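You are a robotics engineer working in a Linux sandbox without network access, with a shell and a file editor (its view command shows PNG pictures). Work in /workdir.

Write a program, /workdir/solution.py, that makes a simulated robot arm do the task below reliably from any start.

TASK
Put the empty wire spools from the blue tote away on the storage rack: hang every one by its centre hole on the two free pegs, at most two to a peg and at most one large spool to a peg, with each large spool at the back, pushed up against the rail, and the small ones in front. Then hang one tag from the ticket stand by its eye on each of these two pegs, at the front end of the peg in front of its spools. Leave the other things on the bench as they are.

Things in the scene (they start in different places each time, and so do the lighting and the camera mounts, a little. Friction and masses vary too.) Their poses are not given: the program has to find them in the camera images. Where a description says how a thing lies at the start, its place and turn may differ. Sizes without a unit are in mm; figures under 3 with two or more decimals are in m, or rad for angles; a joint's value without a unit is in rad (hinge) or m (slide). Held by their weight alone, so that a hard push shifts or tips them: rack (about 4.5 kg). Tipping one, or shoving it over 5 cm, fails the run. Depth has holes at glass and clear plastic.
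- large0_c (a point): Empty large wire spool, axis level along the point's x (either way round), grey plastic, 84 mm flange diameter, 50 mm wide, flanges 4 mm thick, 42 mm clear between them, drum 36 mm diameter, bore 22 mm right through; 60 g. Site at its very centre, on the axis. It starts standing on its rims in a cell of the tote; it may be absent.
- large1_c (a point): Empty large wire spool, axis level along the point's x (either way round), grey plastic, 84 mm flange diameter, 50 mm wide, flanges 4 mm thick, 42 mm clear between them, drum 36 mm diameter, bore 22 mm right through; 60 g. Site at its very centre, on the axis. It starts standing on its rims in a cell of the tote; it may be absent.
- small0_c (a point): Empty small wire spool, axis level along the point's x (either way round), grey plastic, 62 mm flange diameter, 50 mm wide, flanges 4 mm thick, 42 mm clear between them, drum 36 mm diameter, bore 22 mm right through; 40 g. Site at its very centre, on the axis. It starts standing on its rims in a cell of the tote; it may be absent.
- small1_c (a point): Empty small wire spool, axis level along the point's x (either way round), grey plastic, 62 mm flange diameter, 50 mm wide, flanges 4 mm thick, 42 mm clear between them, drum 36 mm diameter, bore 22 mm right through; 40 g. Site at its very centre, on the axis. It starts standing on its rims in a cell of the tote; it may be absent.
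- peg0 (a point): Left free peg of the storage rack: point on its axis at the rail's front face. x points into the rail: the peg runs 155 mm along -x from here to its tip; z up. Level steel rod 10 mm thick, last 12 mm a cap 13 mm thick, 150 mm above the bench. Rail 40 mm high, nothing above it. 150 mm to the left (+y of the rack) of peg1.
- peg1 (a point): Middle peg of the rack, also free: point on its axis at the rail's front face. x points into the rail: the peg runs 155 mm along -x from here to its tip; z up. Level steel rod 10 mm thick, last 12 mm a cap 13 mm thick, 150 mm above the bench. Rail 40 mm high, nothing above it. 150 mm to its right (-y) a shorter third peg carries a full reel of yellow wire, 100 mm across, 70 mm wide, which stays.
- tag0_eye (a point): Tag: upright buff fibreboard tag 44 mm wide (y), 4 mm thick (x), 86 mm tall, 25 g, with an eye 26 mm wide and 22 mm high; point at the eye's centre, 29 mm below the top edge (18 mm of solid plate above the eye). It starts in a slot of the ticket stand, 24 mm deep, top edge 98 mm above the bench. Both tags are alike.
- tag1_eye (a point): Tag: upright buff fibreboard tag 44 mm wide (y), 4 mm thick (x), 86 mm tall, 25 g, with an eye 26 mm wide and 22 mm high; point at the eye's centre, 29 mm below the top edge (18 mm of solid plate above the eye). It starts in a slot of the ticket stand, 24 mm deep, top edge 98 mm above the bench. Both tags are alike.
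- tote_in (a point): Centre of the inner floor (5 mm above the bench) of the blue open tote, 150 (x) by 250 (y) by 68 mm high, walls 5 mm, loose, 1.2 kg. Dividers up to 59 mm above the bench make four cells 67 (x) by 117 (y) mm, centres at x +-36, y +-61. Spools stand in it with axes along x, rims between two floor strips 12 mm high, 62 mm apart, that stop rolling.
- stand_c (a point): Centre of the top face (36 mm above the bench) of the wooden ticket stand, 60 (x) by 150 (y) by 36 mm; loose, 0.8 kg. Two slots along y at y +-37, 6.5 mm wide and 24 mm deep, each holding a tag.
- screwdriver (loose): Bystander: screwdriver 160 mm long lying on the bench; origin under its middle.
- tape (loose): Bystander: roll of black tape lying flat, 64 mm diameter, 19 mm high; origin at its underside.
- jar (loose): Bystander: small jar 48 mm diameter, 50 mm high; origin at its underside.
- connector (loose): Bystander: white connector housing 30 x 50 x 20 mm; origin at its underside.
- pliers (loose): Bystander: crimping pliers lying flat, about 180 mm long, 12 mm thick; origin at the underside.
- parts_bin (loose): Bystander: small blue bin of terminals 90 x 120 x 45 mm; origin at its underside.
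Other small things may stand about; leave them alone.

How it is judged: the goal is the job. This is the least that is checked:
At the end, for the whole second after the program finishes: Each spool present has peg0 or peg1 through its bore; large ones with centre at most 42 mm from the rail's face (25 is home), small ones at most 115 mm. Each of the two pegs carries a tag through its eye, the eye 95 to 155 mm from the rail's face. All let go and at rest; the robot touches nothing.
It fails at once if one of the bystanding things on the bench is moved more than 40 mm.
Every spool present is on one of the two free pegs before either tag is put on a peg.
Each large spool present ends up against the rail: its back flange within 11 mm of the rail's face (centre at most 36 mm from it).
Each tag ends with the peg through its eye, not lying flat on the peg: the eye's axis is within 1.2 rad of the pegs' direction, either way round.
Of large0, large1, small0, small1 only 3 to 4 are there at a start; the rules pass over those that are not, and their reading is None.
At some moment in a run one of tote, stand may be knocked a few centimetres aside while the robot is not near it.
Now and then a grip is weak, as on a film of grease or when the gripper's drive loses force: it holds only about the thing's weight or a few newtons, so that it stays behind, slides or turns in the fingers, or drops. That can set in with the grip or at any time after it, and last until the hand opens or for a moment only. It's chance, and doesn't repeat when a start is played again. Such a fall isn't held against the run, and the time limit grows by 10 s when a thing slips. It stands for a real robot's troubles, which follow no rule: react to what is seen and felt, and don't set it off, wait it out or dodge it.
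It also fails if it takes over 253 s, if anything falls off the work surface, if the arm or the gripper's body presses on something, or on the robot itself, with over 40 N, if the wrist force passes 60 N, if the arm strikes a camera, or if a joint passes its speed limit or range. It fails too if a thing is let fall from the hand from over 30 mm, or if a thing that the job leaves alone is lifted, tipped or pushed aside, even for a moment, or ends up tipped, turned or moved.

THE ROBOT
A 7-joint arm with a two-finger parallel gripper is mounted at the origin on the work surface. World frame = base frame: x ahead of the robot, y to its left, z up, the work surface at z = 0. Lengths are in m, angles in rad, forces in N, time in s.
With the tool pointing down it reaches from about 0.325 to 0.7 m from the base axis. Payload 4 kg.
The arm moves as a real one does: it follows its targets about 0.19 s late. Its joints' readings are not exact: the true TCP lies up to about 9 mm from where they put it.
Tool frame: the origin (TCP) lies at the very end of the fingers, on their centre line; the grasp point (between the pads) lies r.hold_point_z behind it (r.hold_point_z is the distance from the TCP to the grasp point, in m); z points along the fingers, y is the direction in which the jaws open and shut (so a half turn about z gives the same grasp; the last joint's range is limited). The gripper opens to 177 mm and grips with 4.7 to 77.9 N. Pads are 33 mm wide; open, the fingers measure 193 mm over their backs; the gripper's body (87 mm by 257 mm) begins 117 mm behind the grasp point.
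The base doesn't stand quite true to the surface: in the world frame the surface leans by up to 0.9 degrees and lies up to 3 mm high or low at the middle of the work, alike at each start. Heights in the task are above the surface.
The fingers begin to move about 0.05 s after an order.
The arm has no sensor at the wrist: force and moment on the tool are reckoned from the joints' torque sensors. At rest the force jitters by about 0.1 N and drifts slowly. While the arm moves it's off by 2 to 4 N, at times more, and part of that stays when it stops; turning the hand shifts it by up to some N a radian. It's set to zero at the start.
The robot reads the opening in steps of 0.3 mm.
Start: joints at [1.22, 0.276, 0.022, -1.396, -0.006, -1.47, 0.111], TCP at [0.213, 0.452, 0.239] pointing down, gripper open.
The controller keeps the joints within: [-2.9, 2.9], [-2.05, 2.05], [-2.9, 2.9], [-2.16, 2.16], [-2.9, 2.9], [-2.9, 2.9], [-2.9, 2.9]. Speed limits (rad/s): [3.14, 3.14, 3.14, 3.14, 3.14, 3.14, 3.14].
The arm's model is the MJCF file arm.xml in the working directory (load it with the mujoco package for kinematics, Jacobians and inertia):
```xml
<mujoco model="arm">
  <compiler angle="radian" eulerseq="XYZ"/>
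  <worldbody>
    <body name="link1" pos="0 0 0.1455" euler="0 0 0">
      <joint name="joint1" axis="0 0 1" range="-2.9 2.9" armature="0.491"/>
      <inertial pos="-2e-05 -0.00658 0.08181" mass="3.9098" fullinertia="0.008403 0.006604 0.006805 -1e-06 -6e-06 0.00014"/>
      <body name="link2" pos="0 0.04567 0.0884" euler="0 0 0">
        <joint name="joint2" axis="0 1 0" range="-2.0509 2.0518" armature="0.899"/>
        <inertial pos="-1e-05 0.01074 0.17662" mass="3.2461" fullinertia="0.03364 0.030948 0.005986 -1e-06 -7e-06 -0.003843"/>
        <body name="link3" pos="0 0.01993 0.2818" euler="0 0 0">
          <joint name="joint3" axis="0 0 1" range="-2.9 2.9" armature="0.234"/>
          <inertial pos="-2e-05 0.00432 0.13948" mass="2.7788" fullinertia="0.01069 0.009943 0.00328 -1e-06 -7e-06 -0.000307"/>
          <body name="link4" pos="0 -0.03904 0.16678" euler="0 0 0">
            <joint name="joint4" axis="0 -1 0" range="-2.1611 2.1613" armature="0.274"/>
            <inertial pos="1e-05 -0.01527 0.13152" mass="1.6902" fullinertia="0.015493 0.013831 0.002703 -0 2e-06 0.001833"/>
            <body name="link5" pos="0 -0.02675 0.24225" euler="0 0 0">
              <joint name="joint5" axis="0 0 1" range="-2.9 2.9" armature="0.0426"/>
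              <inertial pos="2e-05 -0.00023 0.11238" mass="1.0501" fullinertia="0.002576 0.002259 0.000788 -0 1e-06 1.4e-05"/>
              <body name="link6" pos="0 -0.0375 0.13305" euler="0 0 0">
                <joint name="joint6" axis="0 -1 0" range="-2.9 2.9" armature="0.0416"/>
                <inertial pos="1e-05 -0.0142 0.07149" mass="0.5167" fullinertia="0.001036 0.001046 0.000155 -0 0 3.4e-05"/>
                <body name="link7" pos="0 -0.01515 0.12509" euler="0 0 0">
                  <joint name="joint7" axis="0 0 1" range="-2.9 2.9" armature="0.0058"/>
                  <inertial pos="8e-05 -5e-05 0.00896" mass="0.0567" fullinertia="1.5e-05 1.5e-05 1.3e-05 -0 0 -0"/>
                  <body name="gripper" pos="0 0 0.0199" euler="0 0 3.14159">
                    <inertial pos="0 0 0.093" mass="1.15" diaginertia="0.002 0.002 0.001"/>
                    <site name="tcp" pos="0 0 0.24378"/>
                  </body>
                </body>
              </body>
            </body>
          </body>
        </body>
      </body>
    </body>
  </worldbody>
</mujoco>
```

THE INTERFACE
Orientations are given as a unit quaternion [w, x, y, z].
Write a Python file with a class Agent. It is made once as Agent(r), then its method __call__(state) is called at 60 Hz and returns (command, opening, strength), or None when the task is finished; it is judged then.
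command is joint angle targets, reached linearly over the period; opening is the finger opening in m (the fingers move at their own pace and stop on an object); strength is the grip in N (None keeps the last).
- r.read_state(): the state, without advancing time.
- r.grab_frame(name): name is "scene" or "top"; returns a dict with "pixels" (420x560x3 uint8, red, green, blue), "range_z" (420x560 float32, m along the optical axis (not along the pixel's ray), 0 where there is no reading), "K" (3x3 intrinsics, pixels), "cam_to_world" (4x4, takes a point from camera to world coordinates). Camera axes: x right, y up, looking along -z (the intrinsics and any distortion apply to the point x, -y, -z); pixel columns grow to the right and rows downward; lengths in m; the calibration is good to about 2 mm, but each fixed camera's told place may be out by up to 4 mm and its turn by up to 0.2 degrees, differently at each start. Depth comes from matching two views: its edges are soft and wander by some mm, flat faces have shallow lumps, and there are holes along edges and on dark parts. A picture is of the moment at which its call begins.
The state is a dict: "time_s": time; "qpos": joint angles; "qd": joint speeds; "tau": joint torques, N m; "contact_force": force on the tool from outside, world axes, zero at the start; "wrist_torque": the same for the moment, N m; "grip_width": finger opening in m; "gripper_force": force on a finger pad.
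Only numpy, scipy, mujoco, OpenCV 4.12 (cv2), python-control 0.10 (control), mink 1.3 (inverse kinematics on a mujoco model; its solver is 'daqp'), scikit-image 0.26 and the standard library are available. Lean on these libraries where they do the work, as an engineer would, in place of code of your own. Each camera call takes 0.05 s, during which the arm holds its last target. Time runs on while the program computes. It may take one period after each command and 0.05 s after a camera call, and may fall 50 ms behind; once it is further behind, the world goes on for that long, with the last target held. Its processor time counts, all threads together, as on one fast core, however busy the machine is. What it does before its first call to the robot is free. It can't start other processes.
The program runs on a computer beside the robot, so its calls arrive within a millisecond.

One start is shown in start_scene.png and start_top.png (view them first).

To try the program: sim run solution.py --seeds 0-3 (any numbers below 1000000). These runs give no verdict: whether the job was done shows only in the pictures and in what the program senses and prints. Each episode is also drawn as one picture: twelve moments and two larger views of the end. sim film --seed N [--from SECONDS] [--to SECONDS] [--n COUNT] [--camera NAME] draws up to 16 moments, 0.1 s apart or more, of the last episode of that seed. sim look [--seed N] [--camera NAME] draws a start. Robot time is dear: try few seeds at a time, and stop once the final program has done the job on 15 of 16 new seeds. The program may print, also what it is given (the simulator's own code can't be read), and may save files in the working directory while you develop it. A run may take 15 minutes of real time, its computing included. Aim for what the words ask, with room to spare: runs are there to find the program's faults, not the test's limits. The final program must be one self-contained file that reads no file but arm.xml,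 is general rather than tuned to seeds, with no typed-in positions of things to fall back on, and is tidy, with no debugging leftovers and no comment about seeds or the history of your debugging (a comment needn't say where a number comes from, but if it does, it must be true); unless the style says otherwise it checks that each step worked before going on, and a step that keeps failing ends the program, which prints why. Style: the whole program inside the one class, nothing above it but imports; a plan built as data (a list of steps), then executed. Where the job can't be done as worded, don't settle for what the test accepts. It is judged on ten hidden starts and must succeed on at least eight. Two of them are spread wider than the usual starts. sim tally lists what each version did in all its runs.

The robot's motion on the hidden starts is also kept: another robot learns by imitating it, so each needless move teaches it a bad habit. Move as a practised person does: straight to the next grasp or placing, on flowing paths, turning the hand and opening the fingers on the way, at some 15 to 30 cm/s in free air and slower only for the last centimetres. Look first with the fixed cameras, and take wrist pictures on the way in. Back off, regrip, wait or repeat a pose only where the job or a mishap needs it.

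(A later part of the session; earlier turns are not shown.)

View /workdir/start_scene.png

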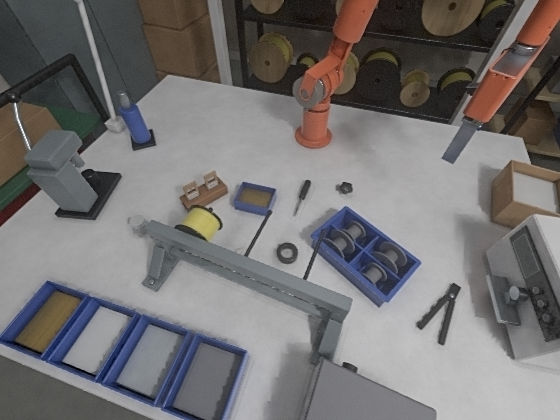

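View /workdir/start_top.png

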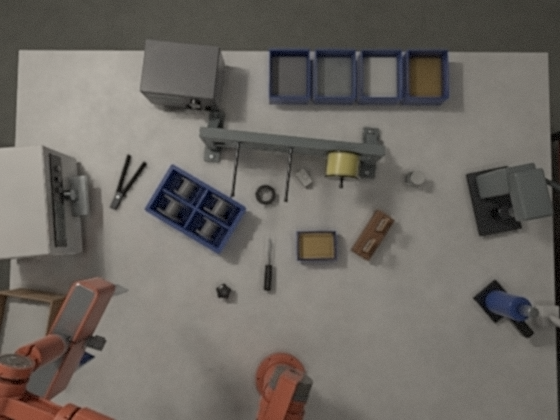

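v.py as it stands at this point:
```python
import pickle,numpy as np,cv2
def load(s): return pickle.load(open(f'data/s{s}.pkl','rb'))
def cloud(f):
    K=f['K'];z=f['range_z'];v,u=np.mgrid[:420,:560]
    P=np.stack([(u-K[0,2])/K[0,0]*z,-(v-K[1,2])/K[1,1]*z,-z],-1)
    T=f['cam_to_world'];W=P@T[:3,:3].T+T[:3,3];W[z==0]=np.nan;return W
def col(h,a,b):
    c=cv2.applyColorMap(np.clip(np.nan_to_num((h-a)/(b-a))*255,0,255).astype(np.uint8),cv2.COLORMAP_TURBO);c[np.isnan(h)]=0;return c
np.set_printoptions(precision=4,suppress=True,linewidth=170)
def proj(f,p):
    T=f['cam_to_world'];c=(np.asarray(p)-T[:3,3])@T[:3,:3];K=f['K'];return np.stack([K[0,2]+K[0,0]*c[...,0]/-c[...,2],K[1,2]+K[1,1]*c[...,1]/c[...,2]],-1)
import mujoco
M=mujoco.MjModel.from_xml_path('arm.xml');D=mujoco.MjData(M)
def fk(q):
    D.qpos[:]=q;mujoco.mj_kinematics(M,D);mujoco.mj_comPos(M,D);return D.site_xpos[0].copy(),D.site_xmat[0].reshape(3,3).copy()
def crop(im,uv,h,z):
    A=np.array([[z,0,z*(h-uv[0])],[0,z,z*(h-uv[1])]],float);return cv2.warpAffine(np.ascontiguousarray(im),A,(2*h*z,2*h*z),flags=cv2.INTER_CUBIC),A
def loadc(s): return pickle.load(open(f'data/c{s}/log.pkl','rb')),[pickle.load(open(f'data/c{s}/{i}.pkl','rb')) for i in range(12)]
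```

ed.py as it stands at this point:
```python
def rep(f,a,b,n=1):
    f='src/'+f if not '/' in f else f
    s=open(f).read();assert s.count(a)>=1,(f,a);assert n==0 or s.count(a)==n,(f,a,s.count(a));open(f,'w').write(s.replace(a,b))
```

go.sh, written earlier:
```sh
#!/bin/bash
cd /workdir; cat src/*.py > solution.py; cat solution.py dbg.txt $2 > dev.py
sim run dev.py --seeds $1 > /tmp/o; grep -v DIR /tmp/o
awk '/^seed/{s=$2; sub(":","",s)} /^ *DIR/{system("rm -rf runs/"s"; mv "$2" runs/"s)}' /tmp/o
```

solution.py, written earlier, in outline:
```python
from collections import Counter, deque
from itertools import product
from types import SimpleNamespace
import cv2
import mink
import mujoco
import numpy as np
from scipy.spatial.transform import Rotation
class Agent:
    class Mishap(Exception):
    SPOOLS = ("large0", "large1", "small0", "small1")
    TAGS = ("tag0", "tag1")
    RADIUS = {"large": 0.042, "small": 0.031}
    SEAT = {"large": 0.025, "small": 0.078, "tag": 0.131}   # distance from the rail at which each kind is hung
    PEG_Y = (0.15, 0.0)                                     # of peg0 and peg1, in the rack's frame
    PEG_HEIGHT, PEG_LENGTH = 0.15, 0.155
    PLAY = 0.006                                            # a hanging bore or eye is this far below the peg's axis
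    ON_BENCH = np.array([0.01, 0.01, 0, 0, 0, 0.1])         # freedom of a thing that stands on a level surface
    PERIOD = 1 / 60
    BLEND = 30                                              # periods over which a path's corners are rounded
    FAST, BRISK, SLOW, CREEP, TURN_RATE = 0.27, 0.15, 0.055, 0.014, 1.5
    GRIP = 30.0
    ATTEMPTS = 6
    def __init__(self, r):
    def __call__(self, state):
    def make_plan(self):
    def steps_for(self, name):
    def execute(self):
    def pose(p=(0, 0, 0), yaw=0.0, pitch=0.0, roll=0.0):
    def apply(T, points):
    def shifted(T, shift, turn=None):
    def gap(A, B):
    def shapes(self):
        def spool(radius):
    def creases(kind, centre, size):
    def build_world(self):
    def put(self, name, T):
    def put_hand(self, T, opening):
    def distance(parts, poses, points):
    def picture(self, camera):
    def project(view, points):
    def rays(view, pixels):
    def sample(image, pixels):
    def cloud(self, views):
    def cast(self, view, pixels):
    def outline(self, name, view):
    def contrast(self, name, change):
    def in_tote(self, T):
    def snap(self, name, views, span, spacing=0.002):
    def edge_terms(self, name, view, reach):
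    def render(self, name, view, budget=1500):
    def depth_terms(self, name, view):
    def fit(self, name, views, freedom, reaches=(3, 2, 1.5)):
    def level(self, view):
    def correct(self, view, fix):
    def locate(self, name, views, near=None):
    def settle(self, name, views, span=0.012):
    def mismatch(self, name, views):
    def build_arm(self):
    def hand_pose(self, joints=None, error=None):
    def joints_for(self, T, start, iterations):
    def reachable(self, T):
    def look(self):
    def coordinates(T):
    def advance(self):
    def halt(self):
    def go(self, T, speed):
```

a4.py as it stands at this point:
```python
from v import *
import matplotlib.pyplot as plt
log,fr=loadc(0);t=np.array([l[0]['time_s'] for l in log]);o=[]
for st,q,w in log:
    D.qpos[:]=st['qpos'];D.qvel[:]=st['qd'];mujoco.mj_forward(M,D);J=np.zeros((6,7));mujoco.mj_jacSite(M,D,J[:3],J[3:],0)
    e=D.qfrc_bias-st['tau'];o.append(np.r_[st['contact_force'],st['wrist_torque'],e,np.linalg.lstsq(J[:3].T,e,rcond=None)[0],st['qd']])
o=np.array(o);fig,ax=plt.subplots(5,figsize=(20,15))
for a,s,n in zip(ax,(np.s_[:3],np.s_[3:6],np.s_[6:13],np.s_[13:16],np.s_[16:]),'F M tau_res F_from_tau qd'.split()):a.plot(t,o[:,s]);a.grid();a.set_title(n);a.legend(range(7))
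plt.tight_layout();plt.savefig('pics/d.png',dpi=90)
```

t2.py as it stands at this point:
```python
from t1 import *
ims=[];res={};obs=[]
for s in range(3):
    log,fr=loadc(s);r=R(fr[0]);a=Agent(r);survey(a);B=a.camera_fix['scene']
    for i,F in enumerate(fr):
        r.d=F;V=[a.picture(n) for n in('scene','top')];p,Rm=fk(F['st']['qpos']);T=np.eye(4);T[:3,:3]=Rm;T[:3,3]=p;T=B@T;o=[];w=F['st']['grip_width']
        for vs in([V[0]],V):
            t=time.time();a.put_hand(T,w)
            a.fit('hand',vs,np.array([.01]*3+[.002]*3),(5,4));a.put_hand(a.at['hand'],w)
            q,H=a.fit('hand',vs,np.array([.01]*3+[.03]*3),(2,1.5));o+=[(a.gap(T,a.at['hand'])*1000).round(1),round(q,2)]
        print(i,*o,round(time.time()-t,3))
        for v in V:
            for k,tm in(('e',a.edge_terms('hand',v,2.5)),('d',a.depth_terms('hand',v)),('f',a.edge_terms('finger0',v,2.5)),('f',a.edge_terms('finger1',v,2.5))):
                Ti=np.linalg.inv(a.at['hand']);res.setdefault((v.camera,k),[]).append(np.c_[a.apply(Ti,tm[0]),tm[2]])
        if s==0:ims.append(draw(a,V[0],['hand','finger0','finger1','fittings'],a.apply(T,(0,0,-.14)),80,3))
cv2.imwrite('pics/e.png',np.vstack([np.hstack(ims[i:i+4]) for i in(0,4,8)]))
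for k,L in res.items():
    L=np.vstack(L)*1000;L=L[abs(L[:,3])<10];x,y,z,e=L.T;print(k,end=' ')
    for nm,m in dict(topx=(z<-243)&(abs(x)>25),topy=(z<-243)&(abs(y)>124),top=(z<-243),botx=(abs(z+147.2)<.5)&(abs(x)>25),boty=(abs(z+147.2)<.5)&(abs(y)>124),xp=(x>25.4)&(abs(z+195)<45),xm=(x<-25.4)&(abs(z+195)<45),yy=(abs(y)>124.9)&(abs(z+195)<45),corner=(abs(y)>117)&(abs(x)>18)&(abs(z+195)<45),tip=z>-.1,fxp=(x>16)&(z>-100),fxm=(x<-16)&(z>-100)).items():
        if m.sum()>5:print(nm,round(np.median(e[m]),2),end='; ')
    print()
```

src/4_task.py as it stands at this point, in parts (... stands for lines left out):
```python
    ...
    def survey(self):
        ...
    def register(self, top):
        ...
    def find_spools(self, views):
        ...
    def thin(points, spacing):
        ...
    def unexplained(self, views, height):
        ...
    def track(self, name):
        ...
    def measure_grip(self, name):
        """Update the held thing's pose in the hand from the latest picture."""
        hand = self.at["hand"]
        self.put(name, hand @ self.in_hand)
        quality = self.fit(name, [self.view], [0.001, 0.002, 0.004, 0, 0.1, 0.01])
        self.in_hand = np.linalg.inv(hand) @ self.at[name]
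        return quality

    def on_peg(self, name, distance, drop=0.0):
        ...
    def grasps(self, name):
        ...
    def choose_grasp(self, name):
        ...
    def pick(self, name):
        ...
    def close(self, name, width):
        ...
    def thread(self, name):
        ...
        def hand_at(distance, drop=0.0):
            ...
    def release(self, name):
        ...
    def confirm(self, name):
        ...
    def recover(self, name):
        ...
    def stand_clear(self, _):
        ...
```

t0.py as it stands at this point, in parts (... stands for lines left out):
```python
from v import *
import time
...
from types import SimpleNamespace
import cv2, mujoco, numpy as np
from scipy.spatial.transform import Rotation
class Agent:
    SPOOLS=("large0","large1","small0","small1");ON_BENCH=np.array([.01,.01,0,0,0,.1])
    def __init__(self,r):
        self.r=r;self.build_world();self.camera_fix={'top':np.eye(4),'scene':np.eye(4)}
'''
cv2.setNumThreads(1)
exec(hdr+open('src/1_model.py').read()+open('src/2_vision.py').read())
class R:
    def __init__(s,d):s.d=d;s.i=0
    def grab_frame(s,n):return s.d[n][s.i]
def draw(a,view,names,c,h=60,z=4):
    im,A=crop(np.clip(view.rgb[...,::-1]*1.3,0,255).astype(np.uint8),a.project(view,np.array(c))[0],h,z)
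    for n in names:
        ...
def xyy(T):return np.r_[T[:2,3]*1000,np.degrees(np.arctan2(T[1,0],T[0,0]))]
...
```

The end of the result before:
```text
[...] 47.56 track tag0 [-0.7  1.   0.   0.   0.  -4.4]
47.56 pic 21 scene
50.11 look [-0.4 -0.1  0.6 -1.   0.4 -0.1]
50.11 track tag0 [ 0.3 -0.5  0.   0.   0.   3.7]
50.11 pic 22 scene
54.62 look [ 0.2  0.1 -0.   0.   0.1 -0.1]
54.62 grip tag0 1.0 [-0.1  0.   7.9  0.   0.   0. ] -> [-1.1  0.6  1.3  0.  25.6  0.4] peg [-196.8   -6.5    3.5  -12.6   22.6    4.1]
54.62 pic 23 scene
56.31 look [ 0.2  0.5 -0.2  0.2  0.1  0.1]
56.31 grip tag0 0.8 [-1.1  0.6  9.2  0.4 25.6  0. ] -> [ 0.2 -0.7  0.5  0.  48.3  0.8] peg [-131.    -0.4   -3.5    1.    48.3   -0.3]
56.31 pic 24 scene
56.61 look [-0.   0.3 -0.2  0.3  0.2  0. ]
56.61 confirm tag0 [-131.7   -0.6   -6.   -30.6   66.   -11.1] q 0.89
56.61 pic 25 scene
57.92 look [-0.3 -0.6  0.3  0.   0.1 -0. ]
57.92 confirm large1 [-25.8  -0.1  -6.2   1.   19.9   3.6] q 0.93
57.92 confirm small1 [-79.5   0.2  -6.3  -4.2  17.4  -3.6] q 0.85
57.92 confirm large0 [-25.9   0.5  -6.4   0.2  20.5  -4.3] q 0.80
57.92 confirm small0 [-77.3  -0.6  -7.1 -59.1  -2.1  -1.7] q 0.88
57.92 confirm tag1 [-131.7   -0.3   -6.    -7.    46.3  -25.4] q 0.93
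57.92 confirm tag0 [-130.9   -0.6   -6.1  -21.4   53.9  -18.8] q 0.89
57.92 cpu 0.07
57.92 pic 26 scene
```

```bash
cd /workdir; cat > show.py <<'E'
import sys,glob
from v import *
from types import SimpleNamespace as NS
from solution import Agent
class FR:
    def read_state(s):return dict(qpos=np.zeros(7),grip_width=.1)
a=Agent(FR())
def ld(s,i):
    d=pickle.load(open(f'runs/{s}/{int(i):02d}.pkl','rb'));v=NS(**d);v.rgb=v.rgb.astype(np.float32)
    for n,T in v.at.items():
        if n in a.parts:a.put(n,T)
    a.state=v.st;a.holder=v.holder;a.view=v;return v
def log(s):return np.fromfile(f'runs/{s}/log').reshape(-1,26)
def draw(v,c,h,z,txt=''):
    im,A=crop(np.clip(v.rgb[...,::-1]*1.2,0,255).astype(np.uint8),a.project(v,np.array(c))[0],h,z)
    for n in a.SPOOLS+a.TAGS+('tote','stand','hand'):
        if a.at[n] is not None:
            for u in a.project(v,a.outline(n,v)[0])[0]: cv2.circle(im,(A@np.r_[u,1]).round().astype(int),1 if z>2 else 0,(0,255,0),-1)
    cv2.putText(im,txt+' %.1f'%v.st['time_s'],(5,20),0,.6,(0,255,255),2);return im
def sheet(ims,f='pics/d.png'):
    k=min(4,len(ims));ims=ims+[ims[0]*0]*(-len(ims)%k);cv2.imwrite(f,np.vstack([np.hstack(ims[i:i+k]) for i in range(0,len(ims),k)]))
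if __name__=='__main__':
    z=int(sys.argv[1]);ims=[]
    for arg in sys.argv[2:]:
        s,l=arg.split(':')
        for i in l.split(','):
            v=ld(s,i);ims.append(draw(v,a.at['hand'][:3,3]-(0,0,.05*(z<4)),240//z,z,f'{s}:{i}'))
    sheet(ims)
E
cat > pl.py <<'E'
from show import *
import matplotlib.pyplot as plt
L=log(sys.argv[1]);L=L[(L[:,0]>=float(sys.argv[2]))&(L[:,0]<float(sys.argv[3]))];t=L[:,0]
fig,ax=plt.subplots(5,figsize=(18,12),sharex=True)
ax[0].plot(t,L[:,1:4]);ax[1].plot(t[1:],np.linalg.norm(np.diff(L[:,1:4],axis=0),axis=1)/np.diff(t));ax[2].plot(t,L[:,7:10]);ax[3].plot(t,L[:,10]*1000,t,L[:,11]);ax[4].plot(t,L[:,4:7])
for x in ax:x.grid()
plt.tight_layout();plt.savefig('pics/e.png',dpi=90)
E
grep -v pic runs/1/txt | grep -v look | head -50; python show.py 6 0:3,7,8,19,21,26 1:18,19,20,21,22,23; python pl.py 0 0 21
```

View /workdir/pics/d.png

View /workdir/pics/e.png

View /workdir/pics/film_20_0.png

```text
0.00 halt
0.00 track large0 [ 0.2 -0.3  0.   0.   0.  -4.5]
0.00 cpu 1.03
4.26 track large0 [ 0.   0.2  0.   0.   0.  -3.2]
8.91 grip large0 0.8 [ 1.2  0.  12.7  0.   0.   0. ] -> [ -2.9  -1.5  -1.9  -0.    1.3 -12. ] peg [-222.6    4.1   -0.7  -16.3   -2.6   -2. ]
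12.18 halt
12.18 grip large0 0.8787878787878788 [ -1.7  -1.5  10.8 -12.    1.3  -0. ] -> [-2.6 -0.2 -0.1  0.3 24.6  9.8] peg [-24.5  -0.3  -3.7   6.5  26.5  -0.7]
12.47 confirm large0 [-24.8  -5.9  -4.2   1.2  37.4   0.5] q 0.88
12.47 track small1 [ 0.1 -0.8  0.   0.   0.   8.1]
15.04 track small1 [0.2 0.2 0.  0.  0.  4.2]
19.74 grip small1 0.7213114754098361 [ 0.2  0.  12.9  0.   0.   0. ] -> [-1.5  0.7 -1.6 -0.  63.6  5. ] peg [-220.9    4.2   -0.7    6.4   63.8   -2.8]
22.02 grip small1 0.6666666666666666 [-1.4  0.7 11.3  5.  63.6  0.2] -> [  1.5  -1.8   0.6   0.5 -76.2   1.6] peg [-77.6  -1.   -3.2   1.6 -75.5   0.8]
22.32 confirm small1 [-74.4  -0.1  -5.7 -47.6  51.7  -0.1] q 0.80
22.32 track large1 [ 0.8 -0.2  0.   0.   0.  -7.7]
25.26 track large1 [ 0.2 -0.1 -0.   0.   0.  -2.2]
29.66 grip large1 0.9850746268656716 [ 1.1  0.  12.9  0.   0.   0. ] -> [-1.5  0.  -0.5  0.  27.2  5.2] peg [-218.9    4.     0.    -1.8   26.8   -0.1]
32.61 halt
32.61 grip large1 0.8222222222222222 [-0.3  0.  12.4  5.2 27.2  0.1] -> [-0.4 -0.2 -1.1 -0.2 27.3 -1.5] peg [-25.6  -0.6  -5.4  -0.8  31.7  -0.7]
32.91 confirm large1 [-23.3  -0.2  -6.2 -30.  -38.6  -1. ] q 0.75
32.91 track small0 [  0.   -0.6   0.    0.    0.  -16.1]
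32.91 cpu 0.067
35.34 track small0 [-0.2  0.  -0.   0.   0.  -4.6]
40.01 grip small0 0.7761194029850746 [ 0.1  0.  12.9  0.   0.   0. ] -> [-1.4  0.5 -1.3 -0.  17.7 -0.5] peg [-216.1    4.9    0.1   -3.3   15.7   -1.8]
42.29 grip small0 0.8260869565217391 [-1.3  0.5 11.6 -0.5 17.7 -0. ] -> [ 1.3  0.8 -0.8 -0.  43.8 -2. ] peg [-76.7   0.6  -4.5  -1.4  41.6  -0.5]
42.59 confirm small0 [-75.7  -0.5  -6.8   2.6  60.6   0.6] q 1.00
42.59 confirm large0 [-24.5   0.   -6.8  -0.3  30.9   0.6] q 0.84
42.59 confirm small1 [-75.3  -0.6  -5.8 -26.4  92.3   0.3] q 0.95
42.59 confirm large1 [-25.4  -0.5  -6.7   3.3  33.8   1.1] q 0.84
42.59 confirm small0 [-75.7  -0.6  -6.8   2.4  60.7   0.7] q 0.95
42.59 track tag1 [-73.5 118.    0.    0.    0.    8.9]
42.59 cpu 0.13
45.41 track tag1 [-0.  -0.3 -0.   0.   0.  -1.2]
48.94 grip tag1 0.7804878048780488 [0.1 0.  7.9 0.  0.  0. ] -> [ 2.1  1.7  5.9 -0.  23.6  1.9] peg [-197.    -3.6    5.7   29.3   19.6   -0.3]
49.83 halt
51.79 grip tag1 0.8809523809523809 [ 2.3  1.7 13.7  1.9 23.6  0. ] -> [  0.1   0.4   2.2   0.  -26.6  -1.3] peg [-189.1    0.9    2.4   -0.6  -26.6    0.1]
52.62 halt
54.59 grip tag1 0.6415094339622641 [ 2.4  2.  15.9  0.7 -3.   0. ] -> [  0.2   0.9   1.2   0.  -52.4  -3.8] peg [-190.4    0.9    1.4   -4.   -49.5    0.3]
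55.44 halt
57.41 grip tag1 0.6153846153846154 [  2.6   3.   17.1  -3.1 -55.4   0.1] -> [ -0.3   3.6   2.7   0.1 -14.1  -1.8] peg [-189.7    3.4    2.9   -2.   -14.2   -0.2]
58.29 halt
60.26 grip tag1 0.6346153846153846 [  2.2   6.6  19.7  -4.9 -69.4   0.2] -> [ 0.6 -3.1 -3.3  0.2 41.5 -0.7] peg [-189.    -3.1   -3.1   -0.6   41.4   -0. ]
61.16 halt
63.14 grip tag1 0.6923076923076923 [  2.9   3.6  16.4  -5.5 -28.    0.3] -> [ -0.2  -0.3   2.3  -0.1 -36.6  -2.1] peg [-189.6   -0.2    2.6   -2.1  -36.4    0.4]
64.01 halt
```

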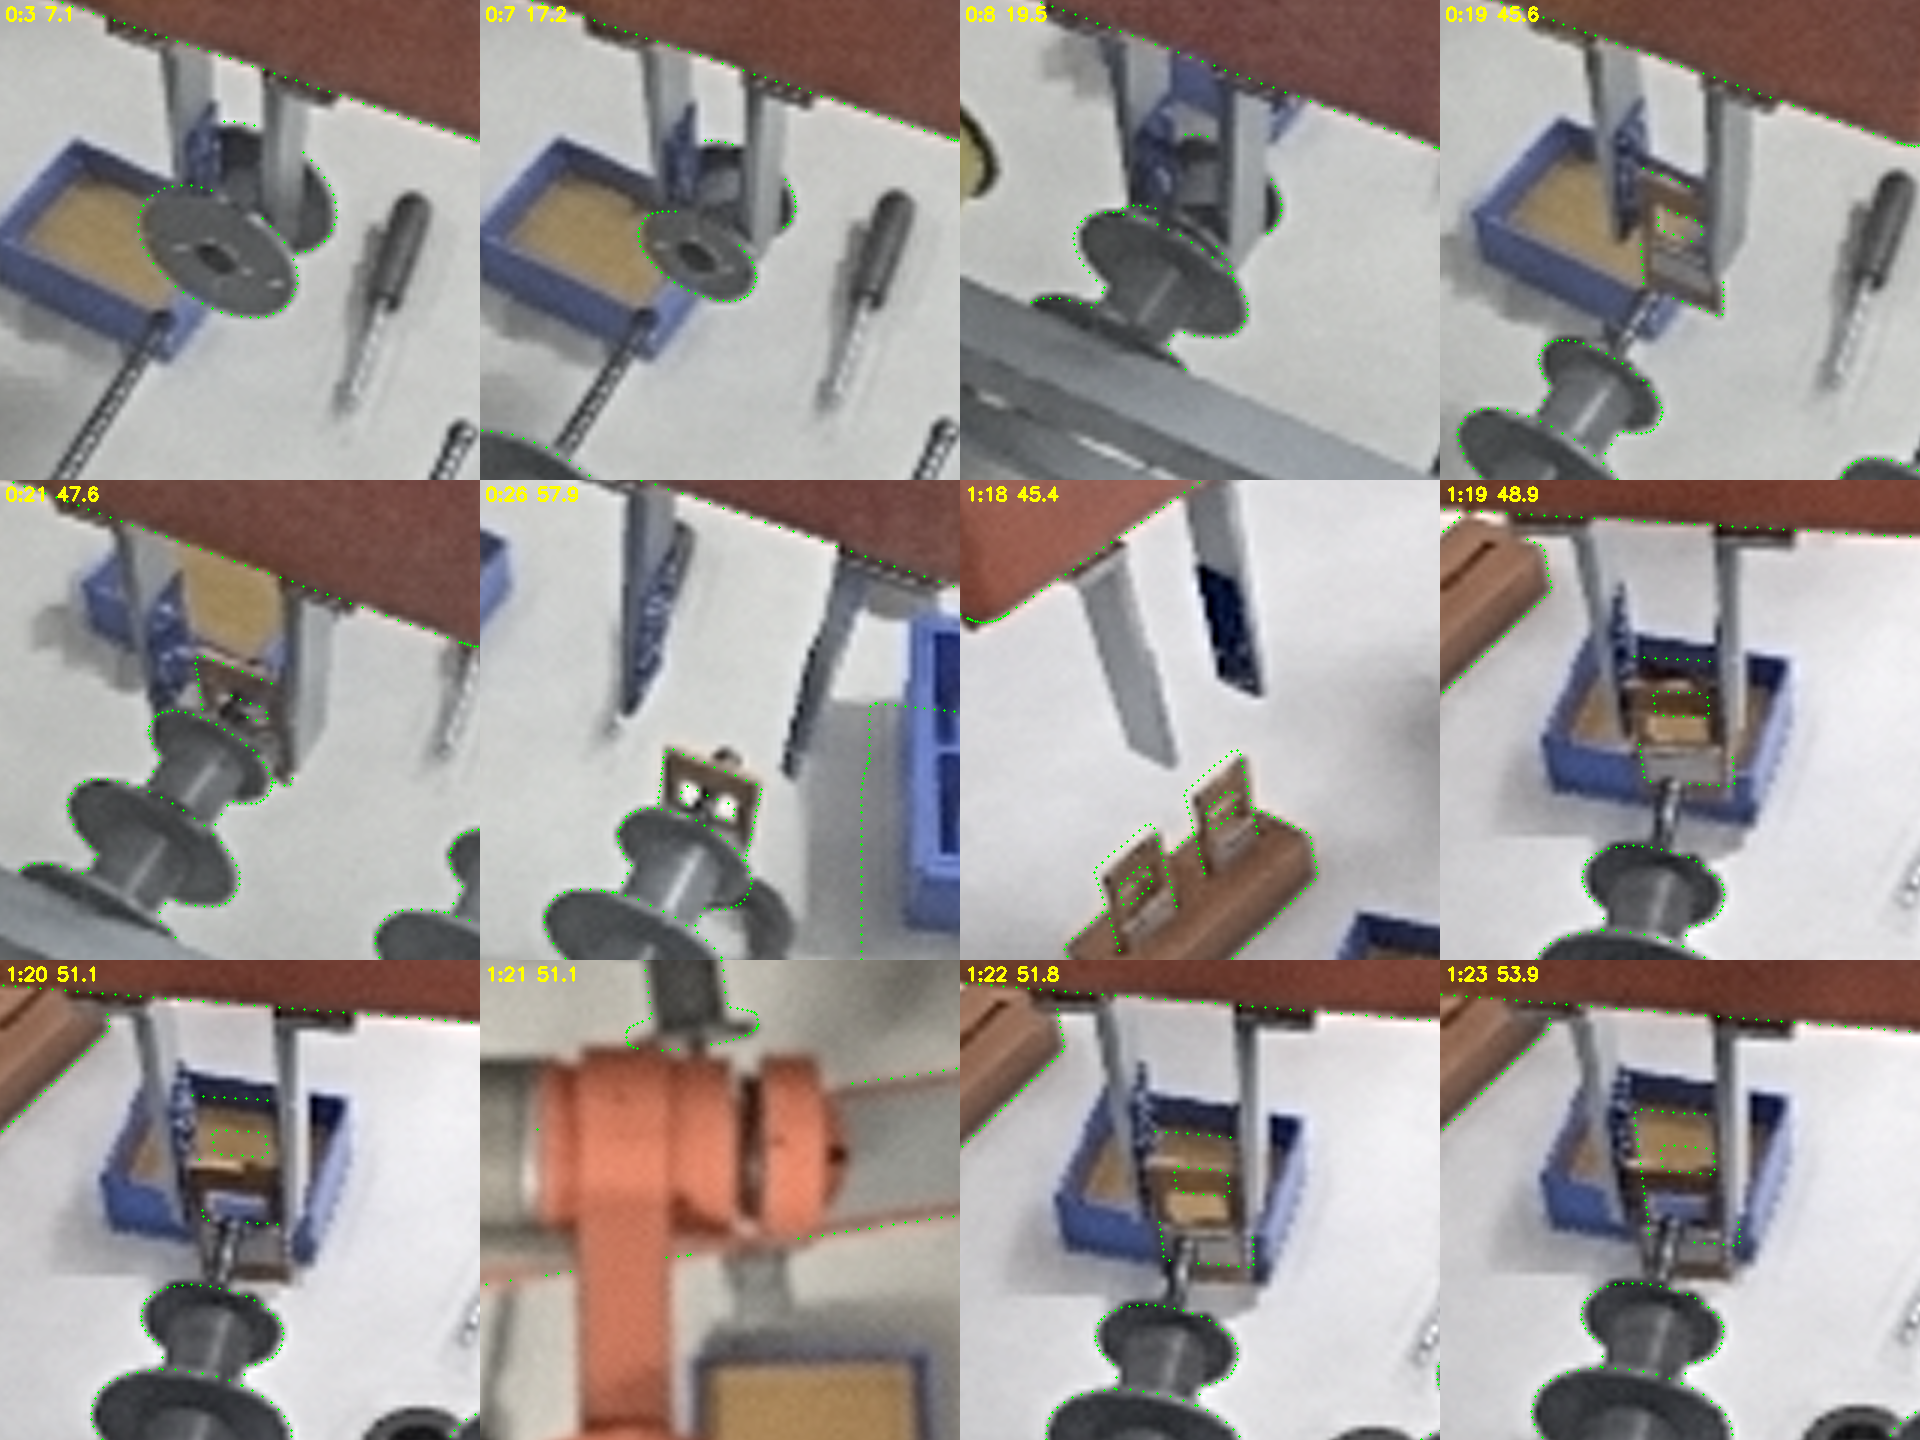

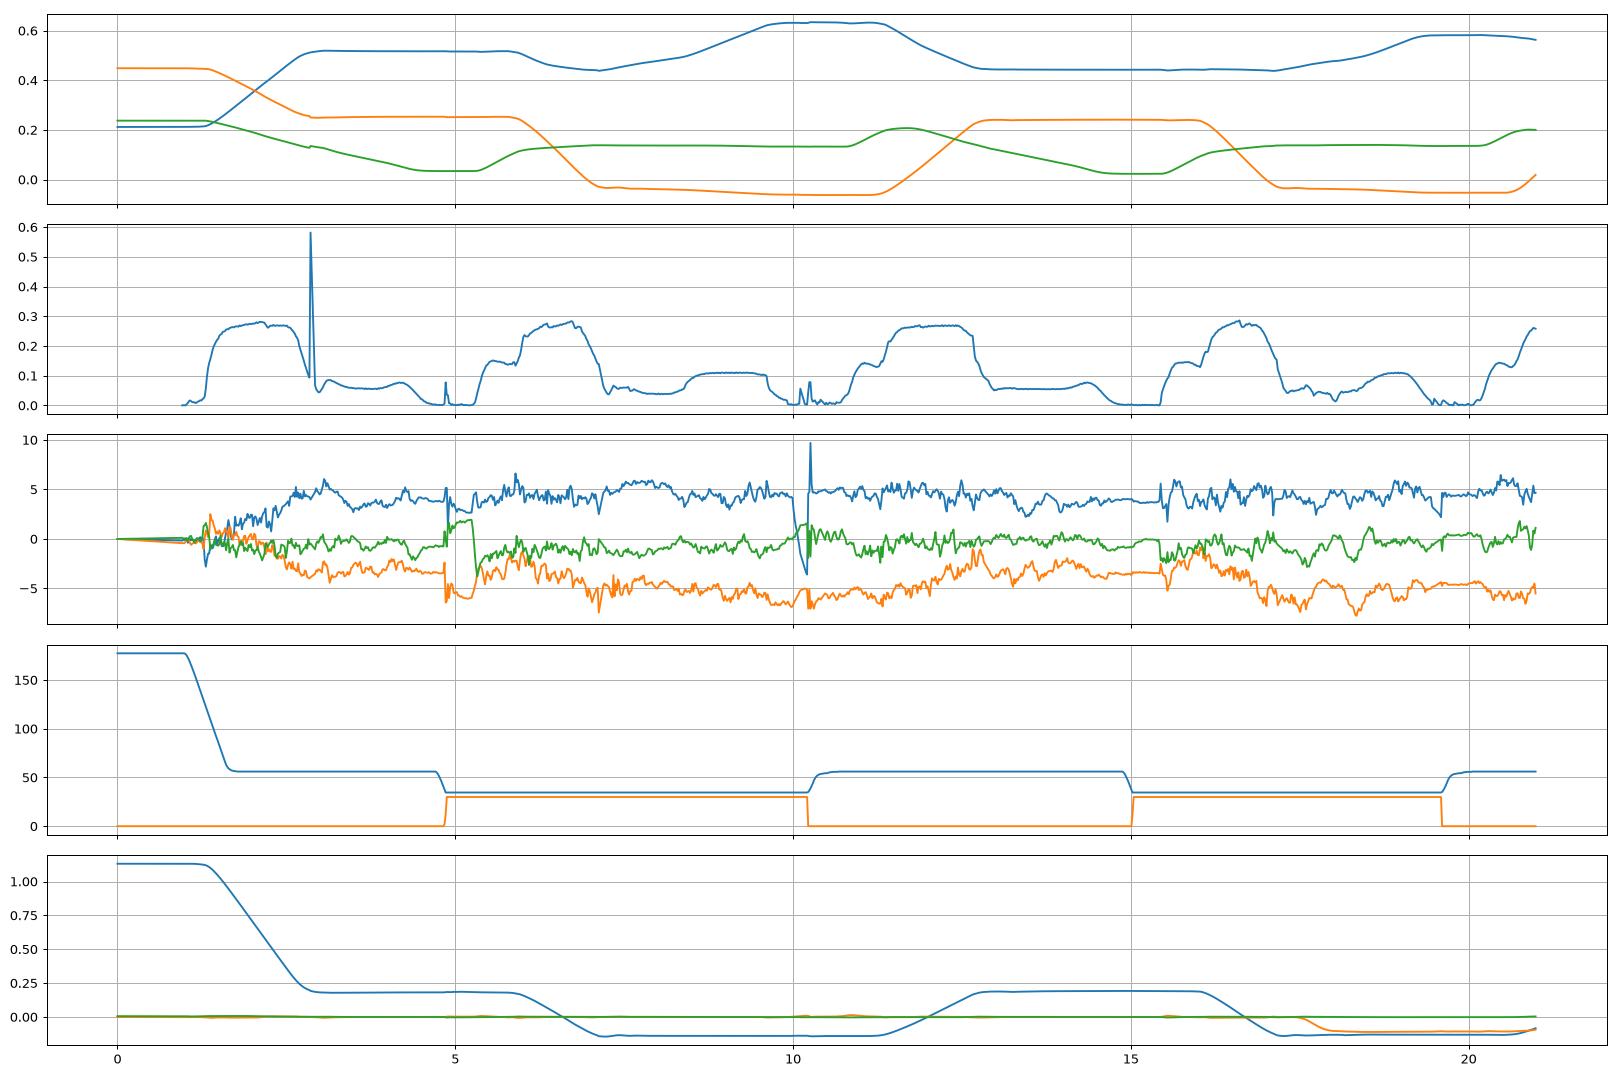

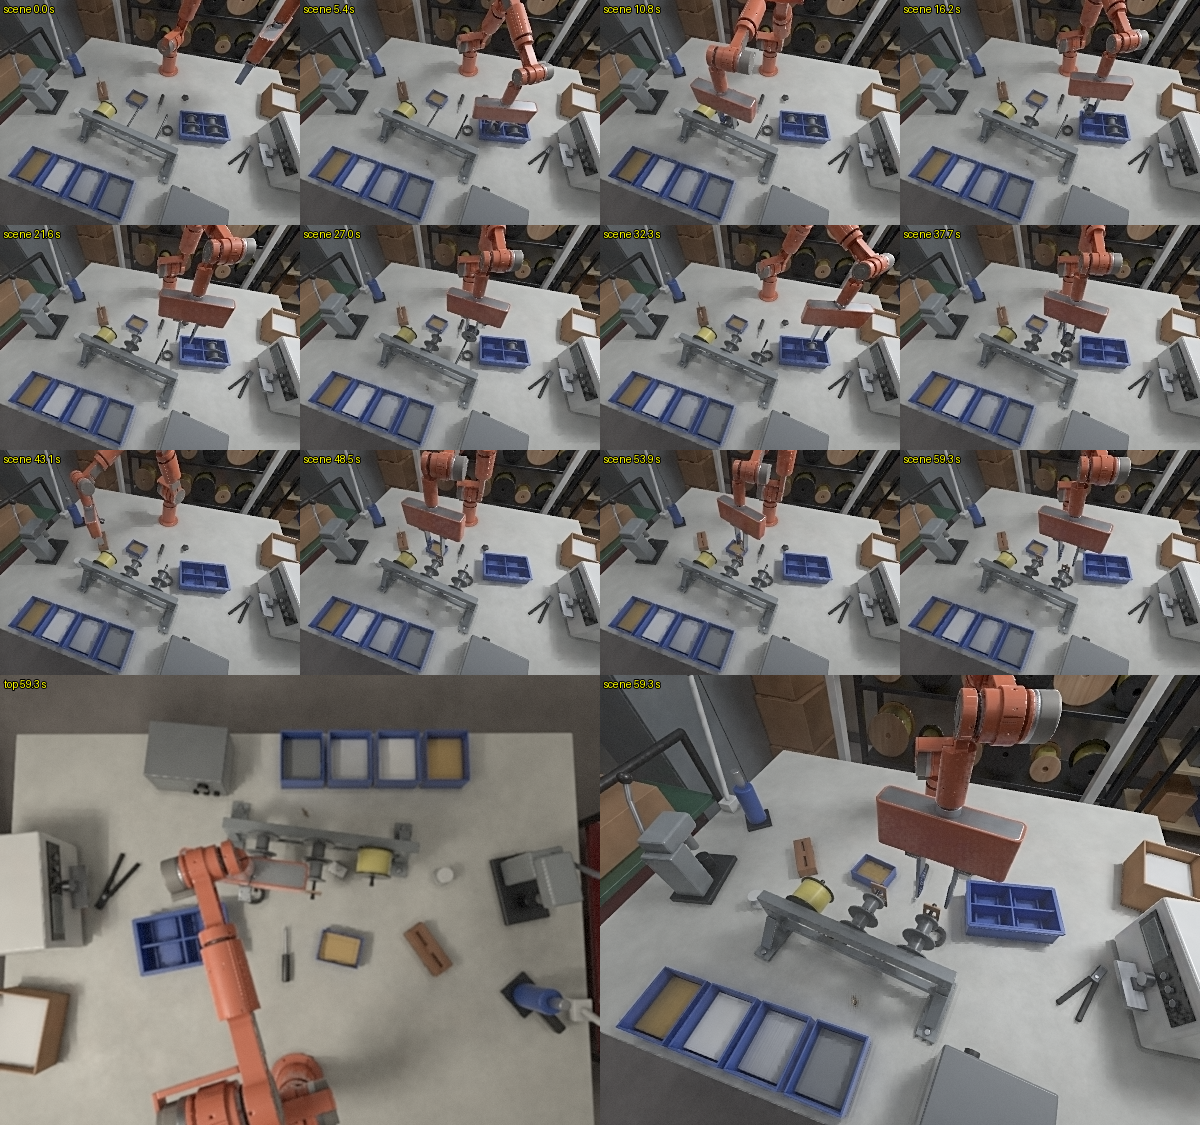

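```bash
cd /workdir; python - <<'E'
from ed import rep
rep('4_task.py',"        self.in_hand = np.linalg.inv(hand) @ self.at[name]\n","")
rep('2_vision.py',"0.22","0.32",2)
E
./go.sh 2-11 | grep -v drawn; for s in 2 3 4 5 6 7 8 9 10 11; do echo == $s; grep -E "grip" runs/$s/txt | awk 'NR%2==1' | sed 's/peg.*//; s/\(0\.[0-9][0-9]\)[0-9]* \[/\1 [/'; grep confirm runs/$s/txt | tail -6 | awk '{printf "%s %s; ",$3,$NF}'; echo; done
python - <<'E'
from show import *
import matplotlib.pyplot as plt
fig,ax=plt.subplots(12,figsize=(18,16),sharex=True)
for s,x in enumerate(ax):
    L=log(s);x.plot(L[:,0],L[:,10]*1000,L[:,0],L[:,11],L[:,0],L[:,3]*300);x.set_ylim(-2,70);x.set_ylabel(s)
plt.tight_layout();plt.savefig('pics/e.png',dpi=90)
E
```

View /workdir/pics/e.png

```text
seed 2: ran (60.73 s, 0.84 s of it while the program computed)
  peaks (forces smoothed over 0.04 s; joint_speed as a share of its limit): {'wrist_N': 6.69, 'joint_speed': 0.38}
  printed:
    All spools and both tags are seen hanging on their pegs.
seed 3: ran (58.33 s, 0.92 s of it while the program computed)
  peaks (forces smoothed over 0.04 s; joint_speed as a share of its limit): {'wrist_N': 7.67, 'joint_speed': 0.6}
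  printed:
    All spools and both tags are seen hanging on their pegs.
seed 4: ran (50.56 s, 0.99 s of it while the program computed)
  peaks (forces smoothed over 0.04 s; joint_speed as a share of its limit): {'wrist_N': 7.03, 'joint_speed': 0.21}
  printed:
    All spools and both tags are seen hanging on their pegs.
seed 5: ran (57.33 s, 0.92 s of it while the program computed)
  peaks (forces smoothed over 0.04 s; joint_speed as a share of its limit): {'wrist_N': 7.73, 'joint_speed': 0.33}
  printed:
    All spools and both tags are seen hanging on their pegs.
seed 6: ran (50.12 s, 0.88 s of it while the program computed)
  peaks (forces smoothed over 0.04 s; joint_speed as a share of its limit): {'wrist_N': 6.37, 'joint_speed': 0.53}
  printed:
    All spools and both tags are seen hanging on their pegs.
seed 7: ran (57.4 s, 0.87 s of it while the program computed)
  peaks (forces smoothed over 0.04 s; joint_speed as a share of its limit): {'wrist_N': 8.49, 'joint_speed': 0.23}
  printed:
    All spools and both tags are seen hanging on their pegs.
seed 8: ran (57.03 s, 1.09 s of it while the program computed)
  peaks (forces smoothed over 0.04 s; joint_speed as a share of its limit): {'wrist_N': 6.95, 'joint_speed': 0.6}
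  printed:
    All spools and both tags are seen hanging on their pegs.
seed 9: ran (60.01 s, 0.92 s of it while the program computed)
  peaks (forces smoothed over 0.04 s; joint_speed as a share of its limit): {'wrist_N': 6.42, 'joint_speed': 0.21}
  printed:
    All spools and both tags are seen hanging on their pegs.
seed 10: ran (59.62 s, 1.03 s of it while the program computed)
  peaks (forces smoothed over 0.04 s; joint_speed as a share of its limit): {'wrist_N': 6.11, 'joint_speed': 0.7}
  printed:
    All spools and both tags are seen hanging on their pegs.
seed 11: ran (38.23 s, 0.71 s of it while the program computed)
  peaks (forces smoothed over 0.04 s; joint_speed as a share of its limit): {'wrist_N': 7.93, 'joint_speed': 0.37}
  printed:
    35.8 s: small0: slipped out of the fingers; trying again
10 run
== 2
7.09 grip large1 0.95 [ 0.7  0.  12.8  0.   0.   0. ] -> [0. 0. 0. 0. 0. 0.] 
17.36 grip small1 0.91 [ 0.2  0.  12.9  0.   0.   0. ] -> [0. 0. 0. 0. 0. 0.] 
26.79 grip large0 0.95 [ 0.6  0.  12.8  0.   0.   0. ] -> [0. 0. 0. 0. 0. 0.] 
36.96 grip small0 0.93 [ 0.4  0.  12.9  0.   0.   0. ] -> [0. 0. 0. 0. 0. 0.] 
45.89 grip tag1 0.82 [-0.1  0.   7.9  0.   0.   0. ] -> [0. 0. 0. 0. 0. 0.] 
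56.09 grip tag0 0.95 [-0.2  0.   7.9  0.   0.   0. ] -> [0. 0. 0. 0. 0. 0.] 
large1 0.82; small1 0.77; large0 0.62; small0 0.73; tag1 0.89; tag0 0.89; 
== 3
7.28 grip large1 0.94 [ 0.3  0.  12.8  0.   0.   0. ] -> [0. 0. 0. 0. 0. 0.] 
18.43 grip small1 0.96 [ 0.3  0.  12.8  0.   0.   0. ] -> [0. 0. 0. 0. 0. 0.] 
27.44 grip large0 0.84 [ 0.3  0.  12.9  0.   0.   0. ] -> [0. 0. 0. 0. 0. 0.] 
37.69 grip small0 0.89 [ 0.3  0.  12.8  0.   0.   0. ] -> [0. 0. 0. 0. 0. 0.] 
46.12 grip tag1 0.70 [0.1 0.  7.9 0.  0.  0. ] -> [0. 0. 0. 0. 0. 0.] 
53.69 grip tag0 0.97 [-0.2  0.   7.9  0.   0.   0. ] -> [0. 0. 0. 0. 0. 0.] 
large1 0.70; small1 0.75; large0 0.95; small0 0.71; tag1 0.92; tag0 0.97; 
== 4
7.44 grip large0 0.70 [-0.2  0.  12.8  0.   0.   0. ] -> [0. 0. 0. 0. 0. 0.] 
18.52 grip small0 0.78 [-0.1  0.  12.9  0.   0.   0. ] -> [0. 0. 0. 0. 0. 0.] 
27.74 grip large1 0.85 [ 0.1  0.  12.8  0.   0.   0. ] -> [0. 0. 0. 0. 0. 0.] 
37.39 grip tag1 0.92 [-0.1  0.   7.9  0.   0.   0. ] -> [0. 0. 0. 0. 0. 0.] 
45.94 grip tag0 0.95 [-0.1  0.   7.9  0.   0.   0. ] -> [0. 0. 0. 0. 0. 0.] 
tag0 0.96; large0 0.82; small0 0.79; large1 0.86; tag1 0.93; tag0 0.92; 
== 5
7.12 grip large1 0.72 [ 0.4  0.  12.8  0.   0.   0. ] -> [0. 0. 0. 0. 0. 0.] 
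17.23 grip small1 0.81 [ 0.1  0.  12.9  0.   0.   0. ] -> [0. 0. 0. 0. 0. 0.] 
26.17 grip large0 0.87 [ 0.8  0.  12.8  0.   0.   0. ] -> [0. 0. 0. 0. 0. 0.] 
35.85 grip small0 0.78 [ 0.3  0.  12.9  0.   0.   0. ] -> [0. 0. 0. 0. 0. 0.] 
44.35 grip tag1 0.72 [-0.1  0.   7.9  0.   0.   0. ] -> [0. 0. 0. 0. 0. 0.] 
52.70 grip tag0 1.0 [-0.   0.   7.9  0.   0.   0. ] -> [0. 0. 0. 0. 0. 0.] 
large1 0.84; small1 0.75; large0 0.69; small0 0.78; tag1 0.91; tag0 0.85; 
== 6
6.85 grip large0 0.81 [ 0.3  0.  12.9  0.   0.   0. ] -> [0. 0. 0. 0. 0. 0.] 
17.75 grip small1 0.79 [ 0.   0.  12.9  0.   0.   0. ] -> [0. 0. 0. 0. 0. 0.] 
27.98 grip small0 0.85 [ 0.1  0.  12.8  0.   0.   0. ] -> [0. 0. 0. 0. 0. 0.] 
37.07 grip tag0 0.79 [0.  0.  7.9 0.  0.  0. ] -> [0. 0. 0. 0. 0. 0.] 
45.48 grip tag1 0.88 [0.  0.  7.9 0.  0.  0. ] -> [0. 0. 0. 0. 0. 0.] 
tag1 0.93; large0 0.93; small1 0.73; small0 0.78; tag0 0.86; tag1 0.95; 
== 7
7.05 grip large0 0.89 [-0.1  0.  12.9  0.   0.   0. ] -> [0. 0. 0. 0. 0. 0.] 
16.98 grip small1 0.90 [-0.1  0.  12.8  0.   0.   0. ] -> [0. 0. 0. 0. 0. 0.] 
26.22 grip large1 0.95 [ 0.9  0.  12.8  0.   0.   0. ] -> [0. 0. 0. 0. 0. 0.] 
35.77 grip small0 0.98 [ 0.1  0.  12.9  0.   0.   0. ] -> [0. 0. 0. 0. 0. 0.] 
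44.33 grip tag1 0.95 [0.1 0.  7.8 0.  0.  0. ] -> [0. 0. 0. 0. 0. 0.] 
52.78 grip tag0 0.92 [-0.1  0.   7.9  0.   0.   0. ] -> [0. 0. 0. 0. 0. 0.] 
large0 0.90; small1 0.94; large1 0.93; small0 0.89; tag1 0.96; tag0 1.00; 
== 8
9.12 grip large0 0.81 [ 0.4  0.  12.8  0.   0.   0. ] -> [0. 0. 0. 0. 0. 0.] 
19.18 grip small1 0.96 [ 0.1  0.  12.9  0.   0.   0. ] -> [0. 0. 0. 0. 0. 0.] 
27.67 grip large1 0.92 [ 0.2  0.  12.9  0.   0.   0. ] -> [0. 0. 0. 0. 0. 0.] 
37.30 grip small0 0.95 [ 0.1  0.  12.8  0.   0.   0. ] -> [0. 0. 0. 0. 0. 0.] 
44.94 grip tag1 0.90 [-0.1  0.   7.9  0.   0.   0. ] -> [0. 0. 0. 0. 0. 0.] 
52.39 grip tag0 0.81 [-0.   0.   7.9  0.   0.   0. ] -> [0. 0. 0. 0. 0. 0.] 
large0 0.89; small1 0.78; large1 0.88; small0 0.82; tag1 0.97; tag0 0.85; 
== 9
7.42 grip large1 0.83 [ 0.6  0.  12.8  0.   0.   0. ] -> [0. 0. 0. 0. 0. 0.] 
18.29 grip small1 0.81 [-0.   0.  12.9  0.   0.   0. ] -> [0. 0. 0. 0. 0. 0.] 
28.51 grip large0 0.80 [ 1.2  0.  12.7  0.   0.   0. ] -> [0. 0. 0. 0. 0. 0.] 
38.46 grip small0 0.88 [-0.1  0.  12.8  0.   0.   0. ] -> [0. 0. 0. 0. 0. 0.] 
47.04 grip tag1 0.88 [0.1 0.  7.9 0.  0.  0. ] -> [0. 0. 0. 0. 0. 0.] 
55.38 grip tag0 0.88 [-0.1  0.   7.9  0.   0.   0. ] -> [0. 0. 0. 0. 0. 0.] 
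large1 0.87; small1 0.80; large0 0.63; small0 0.77; tag1 0.93; tag0 0.86; 
== 10
7.25 grip large0 0.95 [-0.2  0.  12.9  0.   0.   0. ] -> [0. 0. 0. 0. 0. 0.] 
17.67 grip small1 0.8 [0.  0.  6.9 0.  0.  0. ] -> [0. 0. 0. 0. 0. 0.] 
26.58 grip large1 0.77 [ 0.4  0.  12.9  0.   0.   0. ] -> [0. 0. 0. 0. 0. 0.] 
36.62 grip small0 0.75 [ 0.1  0.  12.9  0.   0.   0. ] -> [0. 0. 0. 0. 0. 0.] 
45.90 grip tag1 0.82 [0.1 0.  7.9 0.  0.  0. ] -> [0. 0. 0. 0. 0. 0.] 
54.98 grip tag0 0.88 [-0.1  0.   7.9  0.   0.   0. ] -> [0. 0. 0. 0. 0. 0.] 
large0 0.88; small1 0.75; large1 0.86; small0 0.72; tag1 0.95; tag0 0.86; 
== 11
7.33 grip large0 0.70 [-0.2  0.  12.7  0.   0.   0. ] -> [0. 0. 0. 0. 0. 0.] 
18.04 grip small1 0.80 [-0.3  0.  12.8  0.   0.   0. ] -> [0. 0. 0. 0. 0. 0.] 
27.26 grip large1 0.89 [-0.2  0.  12.8  0.   0.   0. ] -> [0. 0. 0. 0. 0. 0.] 
large0 0.76; small1 0.80; large1 0.85;
```

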